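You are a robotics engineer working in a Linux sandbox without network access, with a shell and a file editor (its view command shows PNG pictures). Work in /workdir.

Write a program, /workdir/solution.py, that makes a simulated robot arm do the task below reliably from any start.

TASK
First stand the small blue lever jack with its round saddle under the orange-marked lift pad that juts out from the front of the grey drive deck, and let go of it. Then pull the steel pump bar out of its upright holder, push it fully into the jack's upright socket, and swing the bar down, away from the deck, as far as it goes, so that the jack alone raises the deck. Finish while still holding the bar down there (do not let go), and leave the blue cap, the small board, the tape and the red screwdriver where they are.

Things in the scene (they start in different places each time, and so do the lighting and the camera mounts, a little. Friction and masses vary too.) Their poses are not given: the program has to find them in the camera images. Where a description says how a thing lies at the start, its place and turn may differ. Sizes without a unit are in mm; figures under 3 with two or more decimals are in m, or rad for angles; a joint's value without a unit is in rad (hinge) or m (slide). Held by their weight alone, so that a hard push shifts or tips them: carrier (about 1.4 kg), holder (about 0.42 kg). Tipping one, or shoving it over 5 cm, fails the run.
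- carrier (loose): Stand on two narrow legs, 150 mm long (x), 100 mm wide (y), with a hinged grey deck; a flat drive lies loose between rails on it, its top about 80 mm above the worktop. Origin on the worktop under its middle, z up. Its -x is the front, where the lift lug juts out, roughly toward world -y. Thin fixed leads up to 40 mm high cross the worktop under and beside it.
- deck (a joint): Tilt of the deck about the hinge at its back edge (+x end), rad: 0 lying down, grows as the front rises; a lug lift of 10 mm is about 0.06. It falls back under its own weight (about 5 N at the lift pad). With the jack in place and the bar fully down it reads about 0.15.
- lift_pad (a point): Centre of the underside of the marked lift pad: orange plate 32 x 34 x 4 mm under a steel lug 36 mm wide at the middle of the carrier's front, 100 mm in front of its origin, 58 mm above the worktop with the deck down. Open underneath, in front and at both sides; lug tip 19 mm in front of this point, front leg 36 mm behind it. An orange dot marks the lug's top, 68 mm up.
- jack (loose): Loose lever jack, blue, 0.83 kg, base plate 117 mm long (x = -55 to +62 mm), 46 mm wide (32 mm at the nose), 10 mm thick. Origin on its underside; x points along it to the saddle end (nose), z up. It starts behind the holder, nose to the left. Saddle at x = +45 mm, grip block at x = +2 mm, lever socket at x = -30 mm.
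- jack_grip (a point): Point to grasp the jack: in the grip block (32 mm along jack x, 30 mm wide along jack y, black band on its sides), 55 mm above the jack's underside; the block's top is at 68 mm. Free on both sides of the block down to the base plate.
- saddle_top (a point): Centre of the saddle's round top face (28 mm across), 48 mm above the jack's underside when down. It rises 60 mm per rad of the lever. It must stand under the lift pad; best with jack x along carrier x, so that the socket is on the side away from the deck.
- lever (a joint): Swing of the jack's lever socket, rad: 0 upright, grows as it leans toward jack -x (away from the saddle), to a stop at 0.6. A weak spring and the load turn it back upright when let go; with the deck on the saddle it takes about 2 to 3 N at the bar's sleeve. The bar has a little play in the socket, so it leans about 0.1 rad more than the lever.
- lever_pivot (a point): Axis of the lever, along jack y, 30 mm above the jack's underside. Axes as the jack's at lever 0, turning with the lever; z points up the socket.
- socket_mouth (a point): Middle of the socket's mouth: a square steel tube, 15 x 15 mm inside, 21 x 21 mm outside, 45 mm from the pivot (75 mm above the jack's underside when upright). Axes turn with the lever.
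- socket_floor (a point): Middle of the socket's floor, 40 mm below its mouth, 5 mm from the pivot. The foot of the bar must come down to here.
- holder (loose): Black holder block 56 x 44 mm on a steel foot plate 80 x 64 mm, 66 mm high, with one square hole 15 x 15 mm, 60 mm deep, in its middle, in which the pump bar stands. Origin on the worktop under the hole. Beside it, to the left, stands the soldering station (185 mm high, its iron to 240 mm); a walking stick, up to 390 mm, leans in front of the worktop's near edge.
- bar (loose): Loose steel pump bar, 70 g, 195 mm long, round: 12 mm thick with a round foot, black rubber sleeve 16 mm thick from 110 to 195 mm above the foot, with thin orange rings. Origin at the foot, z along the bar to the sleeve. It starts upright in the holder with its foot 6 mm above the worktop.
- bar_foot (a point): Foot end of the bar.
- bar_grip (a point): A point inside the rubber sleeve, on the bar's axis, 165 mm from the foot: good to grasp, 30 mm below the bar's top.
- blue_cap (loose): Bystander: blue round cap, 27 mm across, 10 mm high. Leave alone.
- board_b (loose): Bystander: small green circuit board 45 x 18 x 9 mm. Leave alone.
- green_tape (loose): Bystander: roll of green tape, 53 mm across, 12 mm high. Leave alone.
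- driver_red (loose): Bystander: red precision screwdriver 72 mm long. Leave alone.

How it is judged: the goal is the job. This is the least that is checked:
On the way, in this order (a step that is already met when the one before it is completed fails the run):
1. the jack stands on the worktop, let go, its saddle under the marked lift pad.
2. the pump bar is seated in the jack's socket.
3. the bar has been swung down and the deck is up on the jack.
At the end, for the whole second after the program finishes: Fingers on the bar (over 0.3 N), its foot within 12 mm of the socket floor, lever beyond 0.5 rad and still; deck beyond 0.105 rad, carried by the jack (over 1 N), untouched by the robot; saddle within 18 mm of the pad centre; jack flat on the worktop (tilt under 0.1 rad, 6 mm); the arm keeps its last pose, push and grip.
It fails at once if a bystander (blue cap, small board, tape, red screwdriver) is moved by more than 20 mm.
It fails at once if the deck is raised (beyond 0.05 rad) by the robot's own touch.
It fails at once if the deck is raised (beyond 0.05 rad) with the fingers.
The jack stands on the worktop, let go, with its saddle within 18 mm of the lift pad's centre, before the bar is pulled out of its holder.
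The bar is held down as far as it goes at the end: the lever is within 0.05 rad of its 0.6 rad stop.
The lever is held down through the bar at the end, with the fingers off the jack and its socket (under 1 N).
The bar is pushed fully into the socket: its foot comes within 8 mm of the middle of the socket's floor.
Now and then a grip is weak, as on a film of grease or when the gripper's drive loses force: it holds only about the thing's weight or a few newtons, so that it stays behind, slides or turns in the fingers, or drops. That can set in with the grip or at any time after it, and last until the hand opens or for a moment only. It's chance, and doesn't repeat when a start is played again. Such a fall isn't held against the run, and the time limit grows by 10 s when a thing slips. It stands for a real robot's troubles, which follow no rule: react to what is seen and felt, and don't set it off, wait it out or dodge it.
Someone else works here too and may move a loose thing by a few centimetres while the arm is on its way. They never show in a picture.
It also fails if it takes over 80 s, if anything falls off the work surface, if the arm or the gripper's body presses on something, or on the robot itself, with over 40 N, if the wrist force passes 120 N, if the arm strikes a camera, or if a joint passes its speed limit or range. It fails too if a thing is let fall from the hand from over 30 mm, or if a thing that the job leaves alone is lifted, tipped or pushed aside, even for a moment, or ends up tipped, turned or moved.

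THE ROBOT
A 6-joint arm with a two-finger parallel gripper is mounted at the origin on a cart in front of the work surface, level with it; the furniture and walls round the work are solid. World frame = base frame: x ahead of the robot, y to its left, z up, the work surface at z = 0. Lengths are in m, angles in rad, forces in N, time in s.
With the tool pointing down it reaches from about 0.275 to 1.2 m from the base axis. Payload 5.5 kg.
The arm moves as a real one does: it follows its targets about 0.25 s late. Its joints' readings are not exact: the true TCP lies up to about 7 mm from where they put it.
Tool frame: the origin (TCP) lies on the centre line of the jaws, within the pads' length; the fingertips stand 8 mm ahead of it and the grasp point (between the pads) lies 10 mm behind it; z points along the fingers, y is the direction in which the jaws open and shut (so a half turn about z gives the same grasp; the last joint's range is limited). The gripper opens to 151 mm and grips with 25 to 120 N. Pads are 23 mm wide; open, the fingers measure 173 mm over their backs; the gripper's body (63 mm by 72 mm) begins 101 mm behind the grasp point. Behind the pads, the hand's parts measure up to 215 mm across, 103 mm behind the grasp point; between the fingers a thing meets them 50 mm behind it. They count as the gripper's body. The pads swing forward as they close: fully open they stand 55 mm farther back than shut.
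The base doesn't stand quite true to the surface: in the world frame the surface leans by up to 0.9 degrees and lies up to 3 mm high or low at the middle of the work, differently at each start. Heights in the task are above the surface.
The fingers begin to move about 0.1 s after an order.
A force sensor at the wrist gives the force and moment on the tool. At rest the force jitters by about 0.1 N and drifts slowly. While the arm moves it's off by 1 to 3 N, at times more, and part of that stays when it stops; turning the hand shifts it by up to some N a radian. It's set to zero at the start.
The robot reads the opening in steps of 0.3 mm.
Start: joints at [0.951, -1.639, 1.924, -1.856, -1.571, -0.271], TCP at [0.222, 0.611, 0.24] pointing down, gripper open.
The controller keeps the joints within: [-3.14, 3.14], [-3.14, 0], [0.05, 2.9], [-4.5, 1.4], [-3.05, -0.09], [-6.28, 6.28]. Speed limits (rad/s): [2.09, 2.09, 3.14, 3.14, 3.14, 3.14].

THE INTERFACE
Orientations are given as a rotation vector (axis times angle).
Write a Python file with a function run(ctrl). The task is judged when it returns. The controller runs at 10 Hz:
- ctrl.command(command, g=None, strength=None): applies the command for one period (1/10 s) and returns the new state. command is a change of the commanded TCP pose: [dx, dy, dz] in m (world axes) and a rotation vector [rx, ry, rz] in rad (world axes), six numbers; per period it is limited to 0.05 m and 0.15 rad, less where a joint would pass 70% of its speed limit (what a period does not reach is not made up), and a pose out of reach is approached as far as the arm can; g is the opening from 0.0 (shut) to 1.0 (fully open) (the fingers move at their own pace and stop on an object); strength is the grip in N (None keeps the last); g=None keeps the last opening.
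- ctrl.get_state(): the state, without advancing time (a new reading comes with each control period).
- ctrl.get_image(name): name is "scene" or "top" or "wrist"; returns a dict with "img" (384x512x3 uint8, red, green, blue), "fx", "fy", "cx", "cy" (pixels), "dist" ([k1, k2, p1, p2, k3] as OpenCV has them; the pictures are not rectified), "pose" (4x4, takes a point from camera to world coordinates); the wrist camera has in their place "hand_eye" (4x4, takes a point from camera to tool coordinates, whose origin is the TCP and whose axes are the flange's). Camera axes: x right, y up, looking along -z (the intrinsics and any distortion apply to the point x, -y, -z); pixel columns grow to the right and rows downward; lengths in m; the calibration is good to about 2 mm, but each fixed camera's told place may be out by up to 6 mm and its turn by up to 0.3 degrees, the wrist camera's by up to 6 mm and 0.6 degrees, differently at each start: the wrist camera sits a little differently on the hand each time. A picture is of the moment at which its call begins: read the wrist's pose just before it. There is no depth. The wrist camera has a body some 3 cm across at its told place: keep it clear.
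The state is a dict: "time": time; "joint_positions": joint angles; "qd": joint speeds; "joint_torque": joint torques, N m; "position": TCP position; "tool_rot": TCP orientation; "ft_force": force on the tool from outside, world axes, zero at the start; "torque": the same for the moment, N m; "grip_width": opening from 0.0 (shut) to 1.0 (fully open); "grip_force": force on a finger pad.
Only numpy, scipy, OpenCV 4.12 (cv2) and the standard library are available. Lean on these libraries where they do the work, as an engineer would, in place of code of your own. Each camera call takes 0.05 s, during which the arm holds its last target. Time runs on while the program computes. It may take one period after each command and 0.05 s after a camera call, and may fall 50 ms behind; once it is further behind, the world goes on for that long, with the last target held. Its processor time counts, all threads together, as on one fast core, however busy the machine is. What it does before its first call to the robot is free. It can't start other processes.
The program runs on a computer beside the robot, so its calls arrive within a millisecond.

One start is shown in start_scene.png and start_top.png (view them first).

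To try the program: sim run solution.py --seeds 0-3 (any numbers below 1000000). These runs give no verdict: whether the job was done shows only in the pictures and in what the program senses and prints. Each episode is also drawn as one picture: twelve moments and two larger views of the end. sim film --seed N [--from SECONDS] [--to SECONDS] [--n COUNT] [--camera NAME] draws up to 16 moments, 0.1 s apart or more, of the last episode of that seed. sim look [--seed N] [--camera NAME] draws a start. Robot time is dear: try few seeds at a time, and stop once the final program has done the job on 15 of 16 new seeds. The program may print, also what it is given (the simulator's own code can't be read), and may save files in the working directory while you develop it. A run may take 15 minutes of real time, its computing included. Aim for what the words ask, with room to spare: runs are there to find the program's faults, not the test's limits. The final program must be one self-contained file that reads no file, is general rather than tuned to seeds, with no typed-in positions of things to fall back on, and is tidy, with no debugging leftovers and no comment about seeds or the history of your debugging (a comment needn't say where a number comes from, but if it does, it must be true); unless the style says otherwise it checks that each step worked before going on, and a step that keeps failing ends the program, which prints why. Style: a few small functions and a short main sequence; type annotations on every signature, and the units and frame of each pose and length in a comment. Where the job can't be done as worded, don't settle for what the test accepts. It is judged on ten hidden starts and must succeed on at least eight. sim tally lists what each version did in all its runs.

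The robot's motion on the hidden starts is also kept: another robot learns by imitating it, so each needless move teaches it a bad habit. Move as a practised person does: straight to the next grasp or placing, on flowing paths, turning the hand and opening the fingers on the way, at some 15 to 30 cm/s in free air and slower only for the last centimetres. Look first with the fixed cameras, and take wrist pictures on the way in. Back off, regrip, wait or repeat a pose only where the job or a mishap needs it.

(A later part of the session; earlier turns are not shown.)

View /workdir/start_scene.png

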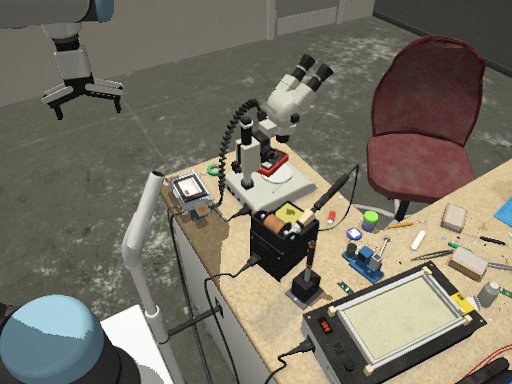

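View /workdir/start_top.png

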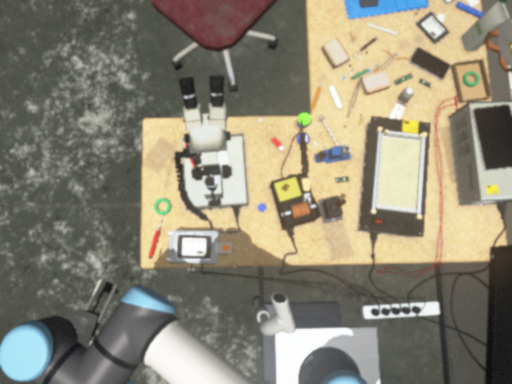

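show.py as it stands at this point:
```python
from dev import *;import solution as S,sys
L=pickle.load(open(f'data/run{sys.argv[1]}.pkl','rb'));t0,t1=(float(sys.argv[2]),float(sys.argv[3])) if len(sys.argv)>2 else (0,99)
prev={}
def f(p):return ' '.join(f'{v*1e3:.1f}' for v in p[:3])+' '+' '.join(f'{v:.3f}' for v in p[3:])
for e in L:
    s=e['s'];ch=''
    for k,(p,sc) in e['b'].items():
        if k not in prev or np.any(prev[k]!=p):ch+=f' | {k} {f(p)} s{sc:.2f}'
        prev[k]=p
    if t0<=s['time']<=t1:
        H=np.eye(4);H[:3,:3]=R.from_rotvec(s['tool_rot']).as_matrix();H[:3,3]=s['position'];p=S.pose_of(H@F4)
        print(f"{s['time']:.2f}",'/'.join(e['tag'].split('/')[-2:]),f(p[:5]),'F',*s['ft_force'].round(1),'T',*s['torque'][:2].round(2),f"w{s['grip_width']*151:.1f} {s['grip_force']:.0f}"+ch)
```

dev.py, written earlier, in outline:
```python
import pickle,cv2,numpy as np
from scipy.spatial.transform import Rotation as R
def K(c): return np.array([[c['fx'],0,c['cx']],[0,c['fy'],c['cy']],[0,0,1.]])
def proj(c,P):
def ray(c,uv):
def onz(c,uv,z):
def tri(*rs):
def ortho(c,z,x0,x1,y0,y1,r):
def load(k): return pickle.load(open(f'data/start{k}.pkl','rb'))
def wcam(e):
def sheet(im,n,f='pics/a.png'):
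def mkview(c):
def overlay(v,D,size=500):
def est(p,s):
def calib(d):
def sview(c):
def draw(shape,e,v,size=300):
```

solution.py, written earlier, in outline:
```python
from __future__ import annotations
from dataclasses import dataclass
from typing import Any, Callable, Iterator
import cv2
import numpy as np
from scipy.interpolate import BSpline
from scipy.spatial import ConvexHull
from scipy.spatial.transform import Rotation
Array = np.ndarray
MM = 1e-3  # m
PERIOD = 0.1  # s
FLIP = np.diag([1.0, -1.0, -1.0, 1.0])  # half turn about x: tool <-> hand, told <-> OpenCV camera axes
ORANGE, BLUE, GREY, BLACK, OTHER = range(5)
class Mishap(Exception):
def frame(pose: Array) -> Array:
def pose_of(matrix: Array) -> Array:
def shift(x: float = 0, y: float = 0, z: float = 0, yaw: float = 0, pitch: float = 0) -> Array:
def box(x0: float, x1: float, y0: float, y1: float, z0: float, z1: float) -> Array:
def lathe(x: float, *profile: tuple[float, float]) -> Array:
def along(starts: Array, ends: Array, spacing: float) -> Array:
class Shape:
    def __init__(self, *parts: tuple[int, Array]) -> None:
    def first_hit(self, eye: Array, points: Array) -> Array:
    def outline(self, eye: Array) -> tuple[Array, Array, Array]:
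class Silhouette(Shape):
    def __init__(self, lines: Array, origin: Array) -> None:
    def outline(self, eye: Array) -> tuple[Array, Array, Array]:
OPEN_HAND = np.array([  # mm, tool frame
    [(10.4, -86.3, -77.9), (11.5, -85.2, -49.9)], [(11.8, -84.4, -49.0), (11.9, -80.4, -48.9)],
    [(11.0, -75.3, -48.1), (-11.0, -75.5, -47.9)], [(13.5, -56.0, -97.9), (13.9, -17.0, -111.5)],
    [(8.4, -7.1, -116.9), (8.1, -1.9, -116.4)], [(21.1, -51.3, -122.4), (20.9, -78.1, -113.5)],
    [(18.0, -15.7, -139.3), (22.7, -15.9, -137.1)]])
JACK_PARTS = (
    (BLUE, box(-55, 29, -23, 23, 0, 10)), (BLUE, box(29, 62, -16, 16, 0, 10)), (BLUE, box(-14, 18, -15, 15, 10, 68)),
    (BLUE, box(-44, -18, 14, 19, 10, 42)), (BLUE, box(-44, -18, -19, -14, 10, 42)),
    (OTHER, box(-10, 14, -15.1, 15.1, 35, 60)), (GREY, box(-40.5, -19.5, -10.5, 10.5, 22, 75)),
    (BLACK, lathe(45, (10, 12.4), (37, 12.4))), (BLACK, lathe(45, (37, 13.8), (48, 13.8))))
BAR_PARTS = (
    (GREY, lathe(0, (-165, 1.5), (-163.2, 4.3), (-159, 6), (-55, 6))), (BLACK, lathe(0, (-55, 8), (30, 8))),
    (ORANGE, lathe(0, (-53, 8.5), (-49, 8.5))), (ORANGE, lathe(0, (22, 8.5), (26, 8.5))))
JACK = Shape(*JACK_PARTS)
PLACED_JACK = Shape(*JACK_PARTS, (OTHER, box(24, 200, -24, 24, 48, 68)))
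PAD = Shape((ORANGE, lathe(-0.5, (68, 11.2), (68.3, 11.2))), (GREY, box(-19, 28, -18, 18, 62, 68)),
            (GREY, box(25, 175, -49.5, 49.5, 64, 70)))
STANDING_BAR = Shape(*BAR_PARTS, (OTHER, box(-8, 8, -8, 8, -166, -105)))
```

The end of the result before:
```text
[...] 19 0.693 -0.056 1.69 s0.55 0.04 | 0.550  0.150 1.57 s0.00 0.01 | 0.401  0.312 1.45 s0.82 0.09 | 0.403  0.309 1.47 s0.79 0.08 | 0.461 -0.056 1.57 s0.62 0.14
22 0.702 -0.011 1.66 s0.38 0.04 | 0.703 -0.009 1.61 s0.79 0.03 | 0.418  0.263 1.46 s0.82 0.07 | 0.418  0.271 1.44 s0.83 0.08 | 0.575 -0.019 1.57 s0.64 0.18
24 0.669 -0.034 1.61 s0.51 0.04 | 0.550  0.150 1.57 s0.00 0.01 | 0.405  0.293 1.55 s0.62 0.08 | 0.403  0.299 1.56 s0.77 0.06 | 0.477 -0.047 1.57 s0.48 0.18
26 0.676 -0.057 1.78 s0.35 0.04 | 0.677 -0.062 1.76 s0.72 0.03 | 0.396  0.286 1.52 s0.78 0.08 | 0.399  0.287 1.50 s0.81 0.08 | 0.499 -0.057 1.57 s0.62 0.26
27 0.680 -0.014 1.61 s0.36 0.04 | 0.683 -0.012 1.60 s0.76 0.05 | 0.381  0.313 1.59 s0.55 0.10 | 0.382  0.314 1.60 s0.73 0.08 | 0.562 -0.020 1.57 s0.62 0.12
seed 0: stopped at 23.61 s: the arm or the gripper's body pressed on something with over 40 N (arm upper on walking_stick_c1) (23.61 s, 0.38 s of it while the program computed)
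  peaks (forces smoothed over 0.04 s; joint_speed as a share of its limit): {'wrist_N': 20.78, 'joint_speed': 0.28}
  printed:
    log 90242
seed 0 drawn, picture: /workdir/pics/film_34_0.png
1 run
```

```bash
cd /workdir; python3 show.py 90242 3 | cut -c1-230
```

View /workdir/pics/film_34_0.png

```text
Traceback (most recent call last):
  File "/workdir/show.py", line 2, in <module>
    L=pickle.load(open(f'data/run{sys.argv[1]}.pkl','rb'));t0,t1=(float(sys.argv[2]),float(sys.argv[3])) if len(sys.argv)>2 else (0,99)
                                                                                           ~~~~~~~~^^^
IndexError: list index out of range
```

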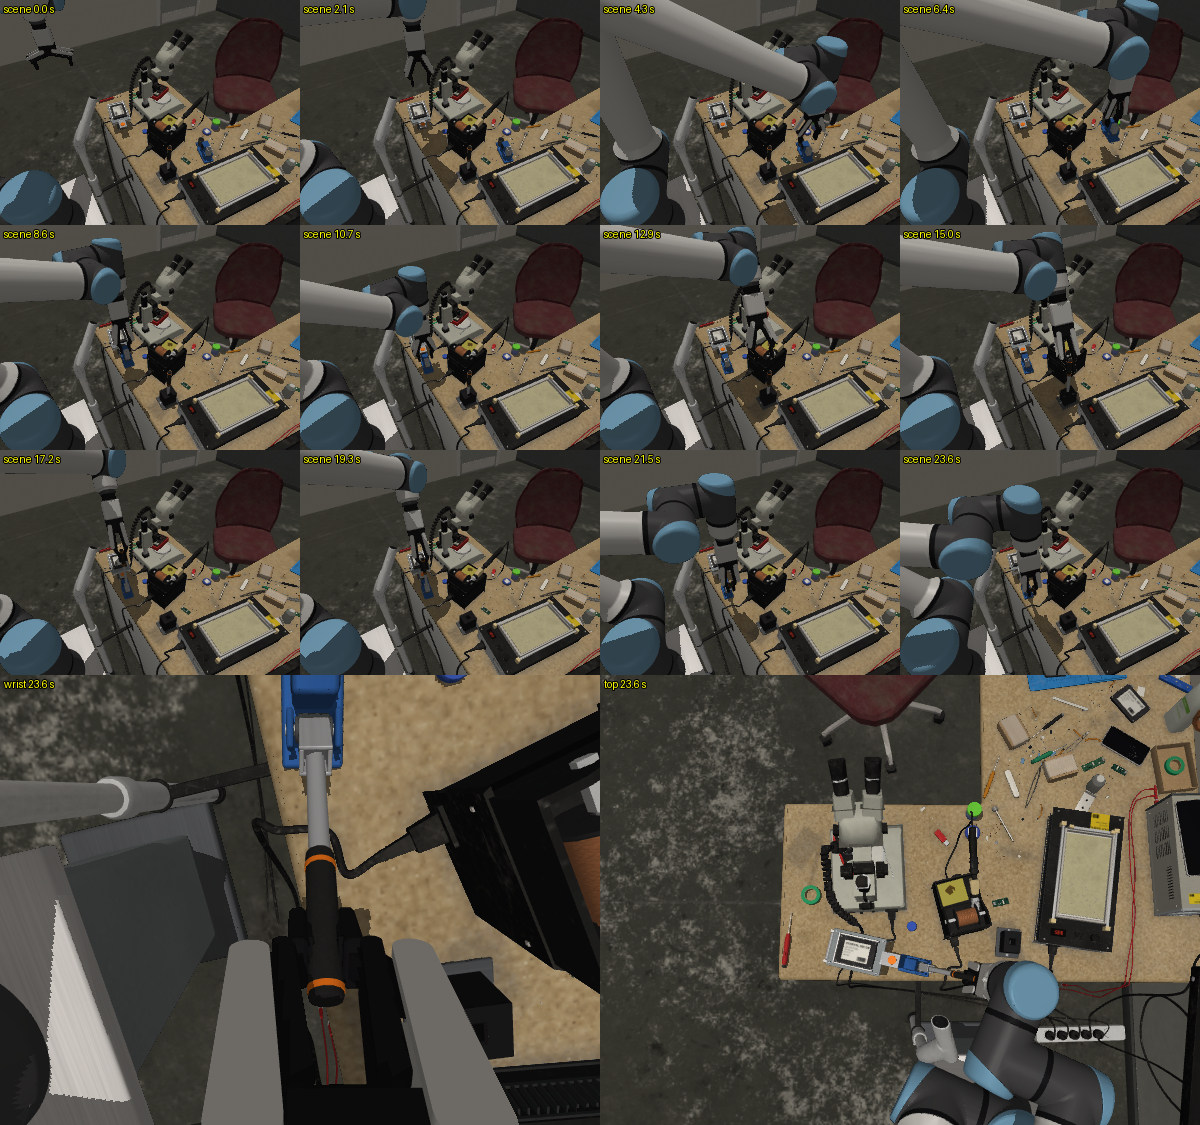

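```bash
cd /workdir; python3 show.py 90242 3 99| cut -c1-230; python3 - <<'E'
from dev import *;import solution as S
L=pickle.load(open('data/run90242.pkl','rb'))
for e in L[-14:]:print(e['s']['joint_positions'])
W=[e for e in L if 'wrist' in e]
def at(t,n='wrist'):return min([e for e in L if n in e],key=lambda e:abs(e['s']['time']-t))[n]['img']
sheet([at(t) for t in (13,14,14.8,16.5,17.5,18.2,19.8,21,22.5)]+[cv2.resize(at(t,'scene')[140:284,130:322],(512,384),interpolation=cv2.INTER_CUBIC) for t in (18,20,22.8)],3)
E
```

View /workdir/pics/a.png

```text
3.04 pick_jack/glide 590.8 70.8 276.1 1.268 -0.000 F -0.3 0.3 1.7 T 0.0 -0.0 w60.1 0
3.19 pick_jack/glide 613.6 36.5 270.1 1.271 0.000 F -0.4 -0.9 0.8 T -0.05 -0.02 w60.1 0
3.29 pick_jack/glide 627.2 16.3 264.9 1.273 -0.000 F 0.1 0.0 0.2 T 0.0 0.02 w60.1 0
3.44 pick_jack/glide 646.1 -12.2 251.7 1.274 0.000 F 0.1 -0.8 2.1 T -0.17 -0.11 w60.1 0 | jack 662.9 -41.6 -3.0 1.261 0.001 -0.002 s0.77
3.54 pick_jack/glide 654.5 -25.4 237.3 1.270 0.000 F 1.2 -1.2 -0.8 T -0.19 -0.12 w60.1 0
3.69 pick_jack/glide 660.5 -36.0 207.6 1.265 0.000 F -0.2 -1.2 0.3 T -0.12 -0.03 w60.1 0 | jack 662.6 -40.7 -2.2 1.260 0.001 -0.000 s0.81
3.79 pick_jack/glide 662.3 -38.8 188.0 1.262 0.000 F 0.0 -1.1 0.7 T -0.07 -0.03 w60.1 0
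3.94 pick_jack/glide 662.9 -40.3 158.1 1.261 -0.000 F -0.9 0.8 -1.6 T -0.03 0.01 w60.1 0 | jack 662.8 -40.6 -1.3 1.259 0.000 0.001 s0.72
4.04 pick_jack/glide 663.2 -40.6 141.0 1.260 -0.000 F -0.3 0.0 0.7 T -0.02 -0.01 w60.1 0
4.19 pick_jack/glide 663.1 -40.7 117.9 1.259 -0.000 F 0.4 -0.9 -0.5 T -0.01 0.01 w60.1 0 | jack 663.1 -40.7 -0.2 1.258 0.000 0.001 s0.75
4.29 pick_jack/glide 663.2 -40.8 106.1 1.259 -0.000 F -0.4 0.3 -0.3 T -0.02 -0.01 w60.1 0
4.44 pick_jack/glide 663.1 -40.7 91.8 1.259 -0.000 F -0.1 -0.0 -0.4 T -0.02 0.0 w60.1 0 | jack 663.4 -41.0 0.6 1.258 0.001 0.002 s0.75
4.54 pick_jack/glide 663.3 -40.8 84.5 1.258 -0.000 F 0.3 0.8 -0.2 T -0.01 -0.01 w60.1 0
4.69 pick_jack/glide 663.3 -40.9 74.3 1.258 -0.000 F -0.7 -0.6 0.1 T -0.01 0.01 w60.1 0 | jack 663.5 -41.0 1.5 1.258 0.002 0.002 s0.82
4.79 pick_jack/glide 663.4 -41.0 68.6 1.258 -0.000 F -0.5 -0.1 -0.8 T -0.02 -0.01 w60.1 0
4.94 pick_jack/arrive 663.4 -40.9 62.9 1.258 -0.000 F 0.1 0.4 -0.2 T -0.01 0.01 w60.1 0 | jack 663.6 -41.1 2.0 1.258 0.003 0.002 s0.79
5.04 pick_jack/close 663.4 -40.9 61.2 1.258 -0.000 F -0.4 -0.1 -0.4 T -0.02 -0.01 w60.1 0
5.14 pick_jack/close 663.4 -40.9 60.3 1.258 -0.000 F -0.7 -0.1 -0.8 T -0.02 -0.01 w45.8 0
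5.24 pick_jack/close 663.5 -40.9 59.9 1.258 -0.000 F 7.2 -2.7 6.4 T -1.03 -3.13 w29.6 6
5.34 pick_jack/close 664.4 -41.2 60.9 1.258 0.000 F -3.9 1.1 17.7 T 0.51 1.7 w25.1 104
5.49 set_jack/glide 664.3 -41.2 61.0 1.258 0.000 F 2.2 -0.5 3.4 T -0.16 -0.85 w25.1 102 | held -0.0 0.4 -58.7 -0.002 0.005 0.005 s0.74
5.59 set_jack/glide 662.8 -40.7 62.3 1.258 -0.000 F -1.6 0.8 -10.7 T 0.06 0.18 w24.9 103
5.74 set_jack/glide 662.7 -40.7 73.3 1.258 -0.000 F 0.5 -0.4 -9.1 T -0.04 -0.08 w24.9 103
5.84 set_jack/glide 662.6 -40.7 85.3 1.258 -0.000 F 0.4 -0.5 -11.5 T -0.01 -0.01 w24.9 103
5.99 set_jack/glide 663.4 -40.9 112.3 1.258 -0.000 F 1.3 1.1 -8.9 T -0.04 -0.1 w24.9 103
6.09 set_jack/glide 663.4 -40.9 132.7 1.258 -0.000 F 0.3 1.1 -10.5 T -0.01 -0.0 w24.9 103
6.24 set_jack/glide 664.0 -41.1 167.6 1.258 -0.000 F -1.1 -0.4 -8.6 T -0.07 -0.11 w24.9 103
6.34 set_jack/glide 663.2 -40.5 190.3 1.258 0.000 F -0.2 -1.0 -9.0 T -0.2 -0.23 w24.9 103
6.49 set_jack/glide 658.3 -36.3 225.3 1.260 0.001 F -0.2 -1.0 -9.3 T -0.32 -0.4 w24.9 103
6.59 set_jack/glide 650.0 -29.4 244.6 1.263 0.002 F 0.7 -1.9 -9.3 T -0.34 -0.4 w24.9 103
6.74 set_jack/glide 630.9 -13.3 268.1 1.269 0.005 F 0.4 -0.9 -7.2 T -0.16 -0.22 w24.9 103
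6.84 set_jack/glide 615.6 -0.6 278.7 1.274 0.008 F 1.7 -1.4 -7.3 T -0.19 -0.27 w24.9 103
6.99 set_jack/glide 589.7 21.1 289.6 1.283 0.012 F 0.6 -0.6 -7.8 T -0.02 -0.12 w24.9 103
7.09 set_jack/glide 572.2 35.6 293.8 1.289 0.015 F -0.2 0.1 -7.3 T -0.08 -0.21 w24.9 103
7.24 set_jack/glide 544.5 58.7 297.5 1.299 0.019 F 0.5 0.6 -9.8 T 0.06 -0.11 w24.9 103
7.34 set_jack/glide 526.5 73.7 298.4 1.305 0.023 F 2.3 -1.2 -8.2 T -0.02 -0.19 w24.9 103
7.49 set_jack/glide 498.5 97.0 297.8 1.315 0.028 F -0.3 0.7 -7.0 T 0.14 -0.08 w24.9 103
7.59 set_jack/glide 480.7 112.0 296.1 1.321 0.032 F 0.4 -0.4 -8.8 T 0.07 -0.19 w24.9 103
7.74 set_jack/glide 453.1 135.0 290.5 1.331 0.041 F -0.7 0.8 -8.0 T 0.24 -0.05 w24.9 103
7.84 set_jack/glide 436.2 149.4 284.5 1.336 0.048 F 0.5 0.3 -6.9 T 0.24 -0.09 w24.9 103
7.99 set_jack/glide 411.8 169.5 268.8 1.345 0.063 F -2.8 0.5 -7.5 T 0.74 0.12 w24.9 103 | pad 401.2 271.4 -2.9 1.343 -0.000 -0.000 s0.95
8.09 set_jack/glide 399.7 177.3 253.3 1.346 0.076 F -1.9 1.6 -6.1 T 0.69 0.22 w24.9 103
8.24 set_jack/glide 388.4 183.2 222.4 1.346 0.099 F -1.2 0.8 -8.4 T 0.79 0.16 w24.9 103 | pad 402.3 270.4 -1.9 1.344 -0.000 0.000 s0.95
8.34 set_jack/glide 385.6 184.8 202.7 1.346 0.114 F -1.2 -0.7 -6.9 T 0.8 -0.06 w24.9 103
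8.49 set_jack/glide 383.7 185.8 174.0 1.346 0.134 F -1.0 0.7 -8.6 T 0.96 -0.11 w24.9 103 | pad 403.0 269.8 -1.5 1.345 0.000 0.000 s0.96
8.59 set_jack/glide 383.6 186.1 158.3 1.346 0.144 F -0.2 0.0 -10.0 T 0.98 -0.21 w24.9 103
8.74 set_jack/glide 383.4 186.3 137.7 1.347 0.155 F 0.7 0.4 -9.2 T 1.09 -0.2 w24.9 103 | pad 403.4 269.5 -1.3 1.345 0.000 0.001 s0.94
8.84 set_jack/glide 383.6 186.3 127.4 1.347 0.160 F -0.8 0.5 -9.6 T 1.09 -0.23 w24.9 103
8.99 set_jack/glide 383.6 186.4 114.2 1.347 0.164 F -0.7 -0.7 -7.9 T 1.1 -0.22 w24.9 103 | pad 403.6 269.2 -0.9 1.345 0.000 0.001 s0.94
9.09 set_jack/glide 383.9 186.4 106.7 1.347 0.165 F -1.0 -0.6 -8.1 T 1.09 -0.24 w24.9 103
9.24 set_jack/glide 384.0 186.5 95.6 1.347 0.166 F -0.4 0.3 -9.1 T 1.11 -0.21 w24.9 103 | pad 403.7 269.1 -0.3 1.347 0.000 0.001 s0.88
9.34 set_jack/glide 384.2 186.6 88.8 1.348 0.165 F 0.5 0.3 -8.8 T 1.03 -0.25 w24.9 103
9.49 set_jack/glide 384.5 188.3 79.0 1.348 0.158 F -0.8 -0.1 -9.2 T 0.99 -0.2 w24.9 103 | pad 403.7 269.0 1.1 1.346 0.002 0.002 s0.90
9.59 set_jack/glide 385.1 191.2 74.7 1.348 0.146 F 0.5 -0.4 -8.5 T 0.9 -0.18 w24.9 103
9.74 set_jack/glide 386.6 197.6 70.8 1.348 0.119 F -0.2 -0.2 -9.1 T 0.77 -0.17 w24.9 103 | pad 403.9 269.0 1.7 1.346 0.001 0.002 s0.79
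9.84 set_jack/glide 387.7 202.4 69.3 1.348 0.099 F -0.1 0.4 -8.1 T 0.63 -0.14 w24.9 103
9.99 set_jack/glide 389.5 209.9 67.3 1.348 0.064 F -1.1 0.9 -9.4 T 0.41 -0.08 w24.9 103 | pad 403.7 268.9 2.3 1.346 0.003 0.003 s0.82
10.09 set_jack/glide 390.6 214.6 66.0 1.348 0.042 F 0.3 0.5 -8.4 T 0.34 -0.07 w24.9 103
10.24 set_jack/arrive 391.8 219.9 63.3 1.348 0.015 F -1.3 -0.1 -4.6 T 0.04 0.1 w24.9 104 | pad 403.5 268.8 2.7 1.346 0.004 0.004 s0.85
10.34 set_jack/arrive 392.7 221.8 62.5 1.348 0.005 F -2.1 -3.1 4.7 T -0.72 0.9 w24.9 105
10.44 set_jack/arrive 393.5 222.8 62.4 1.348 0.000 F -3.2 -2.8 11.3 T -1.1 1.52 w24.9 106
10.54 set_jack/let_go 393.9 223.2 62.4 1.348 -0.002 F -3.4 -3.7 14.3 T -1.37 1.81 w24.9 107 | jack 393.5 222.7 3.7 1.346 0.005 -0.000 s0.00
10.64 set_jack/let_go 393.3 223.5 61.6 1.348 -0.003 F -0.1 -0.2 0.0 T -0.01 0.01 w39.1 0
10.74 set_jack/let_go 393.4 223.7 61.6 1.348 -0.004 F -0.1 -0.0 0.3 T -0.02 0.02 w55.3 0
10.89 pick_bar/glide 393.4 223.8 61.8 1.348 -0.004 F -0.0 -0.1 -0.4 T -0.01 0.02 w60.1 0 | jack 393.1 223.1 3.7 1.347 0.006 0.001 s0.83 | pad 403.3 268.8 2.9 1.347 0.004 0.005 s0.88 | bar 451.3 -43.4 170.8 1.347 -0.000 0.000 s0.00
10.99 pick_bar/glide 393.3 223.8 64.7 1.348 -0.004 F -0.2 0.0 -1.5 T -0.02 0.01 w50.0 0
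11.09 pick_bar/glide 393.3 223.8 72.4 1.348 -0.003 F -0.2 -1.2 -1.7 T -0.04 0.03 w50.0 0
11.19 pick_bar/glide 393.6 223.8 86.0 1.348 -0.001 F -1.6 0.8 -2.2 T -0.03 0.03 w50.0 0
11.29 pick_bar/glide 394.2 223.9 105.6 1.348 0.005 F -1.3 -0.8 -1.0 T -0.02 0.03 w50.0 0
11.39 pick_bar/glide 394.8 223.9 129.8 1.348 0.015 F -0.4 -0.5 -1.1 T 0.01 -0.0 w50.0 0
11.49 pick_bar/glide 395.2 223.9 156.8 1.348 0.031 F -0.6 0.8 -3.5 T 0.07 -0.0 w50.0 0
11.59 pick_bar/glide 395.5 223.2 184.8 1.348 0.055 F -1.4 1.0 0.2 T 0.22 0.03 w50.0 0
11.69 pick_bar/glide 396.9 218.8 211.8 1.347 0.090 F -1.1 -1.1 2.3 T 0.39 0.04 w50.0 0
11.79 pick_bar/glide 400.2 208.3 234.8 1.347 0.137 F -1.6 0.2 1.6 T 0.54 -0.01 w50.0 0
11.89 pick_bar/glide 405.7 192.0 251.5 1.346 0.194 F -0.3 -1.1 -0.0 T 0.67 -0.07 w50.0 0
11.99 pick_bar/glide 413.0 171.4 262.0 1.346 0.255 F -0.3 0.5 0.4 T 0.82 -0.13 w50.0 0
12.09 pick_bar/glide 421.3 148.4 267.4 1.346 0.317 F 0.7 0.8 -0.3 T 0.97 -0.19 w50.0 0
12.19 pick_bar/glide 430.2 123.9 269.2 1.345 0.378 F -0.2 -0.7 0.6 T 1.15 -0.25 w50.0 0
12.43 pick_bar/glide 446.1 77.7 267.1 1.346 0.487 F -1.1 1.4 0.1 T 1.46 -0.32 w50.0 0
12.53 pick_bar/glide 451.1 62.1 264.5 1.346 0.521 F -0.8 2.5 0.4 T 1.56 -0.32 w50.0 0
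12.68 pick_bar/glide 457.6 36.0 255.8 1.347 0.569 F -0.6 0.3 -0.6 T 1.76 -0.42 w50.0 0 | bar 452.0 -49.7 172.2 1.347 -0.017 0.001 s0.60
12.78 pick_bar/glide 460.3 18.8 247.7 1.347 0.586 F 0.4 0.7 -0.8 T 1.65 -0.46 w50.0 0
12.93 pick_bar/glide 460.5 -3.6 230.8 1.348 0.597 F 0.2 -1.1 -0.8 T 1.71 -0.43 w50.0 0 | bar 451.7 -51.7 170.6 1.347 -0.027 0.002 s0.72
13.03 pick_bar/glide 459.4 -15.2 219.3 1.348 0.597 F 0.3 -1.7 -0.4 T 1.69 -0.41 w50.0 0
13.18 pick_bar/glide 457.0 -28.7 203.1 1.349 0.595 F -0.3 0.1 0.0 T 1.74 -0.4 w50.0 0 | bar 451.7 -52.8 170.0 1.347 -0.033 0.001 s0.68
13.28 pick_bar/glide 455.7 -35.3 194.7 1.349 0.592 F -0.9 0.2 -1.6 T 1.68 -0.4 w50.0 0
13.43 pick_bar/glide 454.1 -43.1 184.2 1.348 0.589 F -0.2 0.9 0.3 T 1.71 -0.39 w50.0 0 | bar 452.0 -52.7 170.6 1.347 -0.034 0.001 s0.64
13.53 pick_bar/glide 453.2 -47.2 178.4 1.348 0.588 F -0.8 0.9 -0.5 T 1.71 -0.38 w50.0 0
13.68 pick_bar/glide 451.9 -52.7 170.3 1.348 0.587 F -0.0 -0.1 -0.5 T 1.7 -0.39 w50.0 0 | bar 452.2 -52.5 171.3 1.347 -0.035 0.001 s0.61
13.78 pick_bar/arrive 451.5 -55.0 166.8 1.348 0.586 F -0.1 -0.3 -0.2 T 1.71 -0.41 w50.0 0
13.88 pick_bar/arrive 451.2 -56.4 164.9 1.348 0.585 F -0.7 0.3 -0.4 T 1.71 -0.39 w50.0 0
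13.97 pick_bar/close 451.1 -57.2 163.9 1.348 0.585 F -1.1 0.3 0.5 T 1.7 -0.38 w50.0 0
14.07 pick_bar/close 451.1 -57.5 163.4 1.348 0.585 F -0.4 0.4 -0.1 T 1.71 -0.39 w35.8 0
14.18 pick_bar/close 451.0 -57.7 163.1 1.348 0.585 F -0.6 0.5 -0.2 T 1.71 -0.39 w19.6 0
14.28 pick_bar/close 451.4 -58.0 163.5 1.347 0.585 F -0.9 0.7 5.4 T 0.85 0.06 w11.5 100
14.43 insert_bar/glide 451.3 -58.0 163.7 1.347 0.585 F -0.2 0.5 1.2 T 1.52 -0.45 w11.5 101 | held 0.3 -0.3 9.6 0.000 -0.622 0.002 s0.49
14.53 insert_bar/glide 450.9 -57.8 166.1 1.348 0.585 F -0.3 0.4 -1.6 T 1.95 -0.43 w11.5 101
14.68 insert_bar/glide 451.0 -57.8 177.4 1.348 0.585 F -0.2 0.3 -2.4 T 1.94 -0.46 w11.5 101 | held 0.2 -0.3 9.7 -0.000 -0.623 0.002 s0.45
14.78 insert_bar/glide 451.1 -57.8 189.6 1.348 0.585 F 0.1 -0.2 -1.0 T 1.99 -0.46 w11.5 101
14.93 insert_bar/glide 451.4 -57.8 216.4 1.348 0.585 F 0.5 -1.1 -2.4 T 1.88 -0.56 w11.5 101 | held 0.1 -0.3 9.8 0.000 -0.626 0.002 s0.48
15.03 insert_bar/glide 447.4 -57.9 235.4 1.348 0.588 F 1.0 -1.0 -1.2 T 1.74 -0.7 w11.5 101
15.18 insert_bar/glide 429.2 -56.2 257.1 1.347 0.599 F -0.1 -0.9 0.5 T 1.5 -0.44 w11.5 101 | held -0.0 -0.3 9.8 0.000 -0.631 0.003 s0.65
15.28 insert_bar/glide 415.7 -47.5 264.0 1.346 0.608 F -0.4 -1.7 -1.1 T 1.58 -0.35 w11.5 101
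15.43 insert_bar/glide 400.2 -22.8 268.2 1.346 0.619 F 0.4 -0.6 -0.5 T 1.81 -0.35 w11.5 101 | held -0.0 -0.4 9.9 0.000 -0.630 0.003 s0.71
15.53 insert_bar/glide 394.3 -2.9 269.3 1.345 0.623 F -1.1 -1.2 -1.4 T 1.83 -0.38 w11.5 101
15.68 insert_bar/glide 389.4 30.4 270.0 1.345 0.626 F 1.1 -0.3 -1.5 T 1.95 -0.4 w11.5 101 | held -0.0 -0.4 9.9 0.000 -0.630 0.003 s0.66
15.78 insert_bar/glide 387.8 51.9 270.3 1.345 0.627 F 0.2 0.4 -1.1 T 1.94 -0.4 w11.5 101
15.93 insert_bar/glide 386.7 83.3 270.0 1.345 0.628 F 0.7 0.6 -2.4 T 2.0 -0.43 w11.5 101 | held 0.0 -0.5 10.0 0.001 -0.630 0.004 s0.67
16.02 insert_bar/glide 386.2 102.0 269.4 1.345 0.628 F 0.1 -1.1 -0.8 T 1.96 -0.44 w11.5 101
16.18 insert_bar/glide 385.8 127.3 267.6 1.345 0.629 F -0.4 0.2 -0.9 T 2.03 -0.44 w11.5 101 | held 0.0 -0.5 10.0 0.001 -0.630 0.004 s0.64
16.27 insert_bar/glide 385.5 140.9 266.0 1.344 0.629 F 0.2 -0.5 -1.4 T 2.02 -0.45 w11.5 101
16.43 insert_bar/glide 385.2 157.3 263.1 1.344 0.629 F -1.2 -0.9 -1.1 T 2.04 -0.45 w11.5 101 | held 0.0 -0.5 10.0 0.001 -0.630 0.004 s0.63
16.52 insert_bar/glide 385.0 165.5 260.9 1.344 0.630 F -0.3 0.6 -0.7 T 1.97 -0.44 w11.5 101
16.68 insert_bar/glide 384.9 175.7 256.8 1.344 0.630 F -0.7 0.7 -0.4 T 1.99 -0.44 w11.5 101 | held 0.0 -0.5 10.0 0.001 -0.630 0.004 s0.66
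16.77 insert_bar/glide 384.9 180.7 253.2 1.344 0.630 F -0.7 0.4 -0.9 T 2.03 -0.45 w11.5 101
16.93 insert_bar/arrive 384.8 185.3 247.7 1.344 0.630 F 0.4 -0.2 -1.5 T 2.03 -0.45 w11.5 101 | held 0.1 -0.5 10.1 0.001 -0.629 0.003 s0.65
17.02 insert_bar/arrive 384.7 186.7 245.6 1.344 0.630 F -0.3 -0.2 -0.6 T 2.01 -0.45 w11.5 101
17.12 insert_bar/arrive 384.7 187.5 244.6 1.344 0.630 F -0.3 0.1 -0.3 T 1.99 -0.44 w11.5 101
17.23 insert_bar/arrive 384.7 187.8 244.1 1.344 0.630 F -0.2 -0.2 -1.1 T 1.99 -0.44 w11.5 101
17.43 insert_bar/glide 384.7 188.1 243.6 1.344 0.630 F -0.4 -0.2 -0.9 T 1.93 -0.43 w11.5 101
17.52 insert_bar/glide 384.8 188.1 242.2 1.344 0.630 F -0.4 0.0 -1.6 T 1.95 -0.43 w11.5 101
17.62 insert_bar/glide 384.8 188.1 239.7 1.344 0.630 F -0.4 0.4 -1.9 T 1.96 -0.43 w11.5 101
17.73 insert_bar/glide 384.8 188.1 236.4 1.344 0.630 F -1.1 0.2 -1.2 T 1.98 -0.44 w11.5 101
17.82 insert_bar/glide 384.8 188.1 232.8 1.344 0.630 F -0.1 0.3 -0.8 T 1.99 -0.43 w11.5 101
17.93 insert_bar/glide 384.7 188.1 229.0 1.344 0.630 F -0.1 0.6 -0.8 T 1.97 -0.45 w11.5 101
18.02 insert_bar/glide 384.7 188.1 225.0 1.344 0.630 F -0.4 -0.1 -1.0 T 1.98 -0.46 w11.5 101
18.12 insert_bar/glide 384.7 188.1 221.1 1.344 0.630 F -0.3 0.1 -1.1 T 1.98 -0.44 w11.5 101
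18.23 insert_bar/glide 384.7 188.1 217.1 1.344 0.629 F -0.8 -0.9 -1.2 T 1.97 -0.43 w11.5 101
18.32 insert_bar/glide 384.7 188.1 213.1 1.344 0.629 F 0.2 -0.3 -0.5 T 1.96 -0.44 w11.5 101
18.43 insert_bar/glide 384.7 188.1 209.1 1.344 0.629 F -0.8 0.1 -0.4 T 1.97 -0.44 w11.5 101
18.52 insert_bar/glide 384.7 188.1 205.2 1.344 0.629 F -0.3 -0.3 -0.9 T 1.98 -0.45 w11.5 101
18.62 insert_bar/arrive 384.7 188.1 202.2 1.344 0.629 F -0.7 0.7 -1.8 T 2.01 -0.44 w11.5 101
18.73 insert_bar/arrive 384.7 188.1 200.4 1.344 0.629 F -0.5 0.2 -1.3 T 1.99 -0.43 w11.5 101
18.82 insert_bar 384.7 188.1 199.4 1.344 0.629 F -0.5 0.6 -1.2 T 1.98 -0.44 w11.5 101
18.93 insert_bar 384.8 188.1 198.8 1.344 0.629 F -0.5 0.1 3.1 T 1.17 -0.03 w11.5 101
19.12 pump/glide 385.1 188.0 198.3 1.344 0.628 F -1.3 0.9 11.1 T -0.32 0.69 w11.5 102
19.23 pump/glide 384.6 186.4 198.5 1.344 0.616 F -0.8 1.5 4.9 T 0.88 -0.03 w11.5 101
19.38 pump/glide 383.0 181.1 199.0 1.344 0.578 F -0.8 0.1 -2.4 T 1.9 -0.4 w11.5 101
19.48 pump/glide 382.0 176.5 199.0 1.344 0.546 F -0.6 0.5 -1.3 T 1.81 -0.41 w11.5 101
19.62 pump/glide 380.1 168.4 198.2 1.344 0.492 F 0.1 2.3 -1.0 T 2.12 -0.49 w11.5 101
19.73 pump/glide 378.8 162.9 197.3 1.344 0.456 F -0.4 2.1 -0.8 T 2.19 -0.6 w11.5 101
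19.88 pump/glide 376.8 154.2 195.4 1.344 0.400 F -0.8 1.0 -1.9 T 1.99 -0.52 w11.5 101
19.98 pump/glide 375.5 148.6 193.8 1.344 0.363 F 0.5 1.1 -0.6 T 1.84 -0.6 w11.5 101
20.12 pump/glide 373.5 140.0 190.9 1.344 0.307 F 0.6 1.0 -0.4 T 1.64 -0.52 w11.5 101
20.23 pump/glide 372.3 134.7 188.9 1.344 0.270 F -0.2 3.2 0.4 T 1.98 -0.6 w11.5 101
20.38 pump/glide 370.4 126.4 185.2 1.344 0.214 F 1.3 2.4 0.7 T 1.69 -0.56 w11.5 101
20.48 pump/glide 369.2 121.3 182.7 1.344 0.178 F 0.6 2.5 1.2 T 1.45 -0.6 w11.5 101
20.62 pump/glide 367.7 114.4 179.0 1.344 0.129 F 0.7 1.6 0.9 T 1.19 -0.29 w11.5 102
20.73 pump/glide 366.9 110.7 176.7 1.344 0.102 F -0.3 1.9 1.3 T 0.97 -0.12 w11.5 101
20.88 pump/glide 365.7 105.4 173.3 1.344 0.062 F -0.0 0.9 2.6 T 0.71 0.06 w11.5 101
20.98 pump 365.1 102.4 171.3 1.344 0.040 F 0.0 0.6 2.3 T 0.59 0.16 w11.5 101
21.18 pump 364.3 98.6 168.5 1.344 0.011 F -1.0 1.0 2.9 T 0.53 0.4 w11.5 101
21.38 pump 364.0 96.7 167.0 1.345 -0.005 F -1.5 1.5 3.3 T 0.45 0.53 w11.5 101
21.57 pump 363.7 95.3 165.9 1.345 -0.016 F -1.4 1.7 2.6 T 0.37 0.57 w11.5 101
21.77 pump 363.4 94.0 164.9 1.345 -0.026 F -1.1 1.7 2.9 T 0.32 0.61 w11.5 101
21.98 pump 363.1 92.8 163.8 1.345 -0.036 F -1.7 1.1 3.2 T 0.27 0.63 w11.5 101
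22.18 pump 362.8 91.5 162.8 1.345 -0.046 F -1.5 1.0 2.9 T 0.24 0.66 w11.5 101
22.38 pump 362.6 90.3 161.7 1.345 -0.056 F -1.5 1.6 3.1 T 0.2 0.71 w11.5 101
22.57 pump 362.3 89.1 160.6 1.345 -0.066 F -1.8 1.0 3.3 T 0.13 0.71 w11.5 101
22.77 pump 362.0 87.9 159.6 1.345 -0.076 F -1.5 0.5 2.9 T 0.07 0.73 w11.5 101
22.98 pump 361.7 86.7 158.5 1.345 -0.086 F -1.9 0.7 3.0 T 0.04 0.73 w11.5 101
23.18 pump 361.5 85.5 157.4 1.345 -0.096 F -2.1 0.6 3.0 T -0.02 0.75 w11.5 101
23.38 pump 361.2 84.3 156.3 1.345 -0.106 F -1.7 0.7 3.3 T -0.08 0.79 w11.5 101
23.57 pump 361.0 83.1 155.2 1.345 -0.116 F -1.4 0.3 3.4 T -0.14 0.79 w11.5 101
[-0.1568 -2.1384  2.377  -1.8078 -1.6111 -1.5013]
[-0.2024 -2.1573  2.3898 -1.8051 -1.5815 -1.5468]
[-0.2263 -2.1666  2.3961 -1.8029 -1.566  -1.5708]
[-0.2439 -2.1732  2.4007 -1.8007 -1.5547 -1.5885]
[-0.2602 -2.1789  2.4047 -1.7984 -1.5444 -1.6048]
[-0.2762 -2.1844  2.4086 -1.7958 -1.5344 -1.6208]
[-0.2922 -2.1897  2.4125 -1.7931 -1.5244 -1.6369]
[-0.3083 -2.195   2.4162 -1.7901 -1.5144 -1.653 ]
[-0.3245 -2.2     2.4199 -1.7868 -1.5045 -1.6692]
[-0.3407 -2.2048  2.4236 -1.7834 -1.4947 -1.6855]
[-0.3569 -2.2095  2.4272 -1.7797 -1.4849 -1.7019]
[-0.3732 -2.214   2.4308 -1.7759 -1.4752 -1.7183]
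[-0.3895 -2.2184  2.4342 -1.7718 -1.4656 -1.7348]
[-0.4058 -2.2226  2.4377 -1.7675 -1.456  -1.7514]
```

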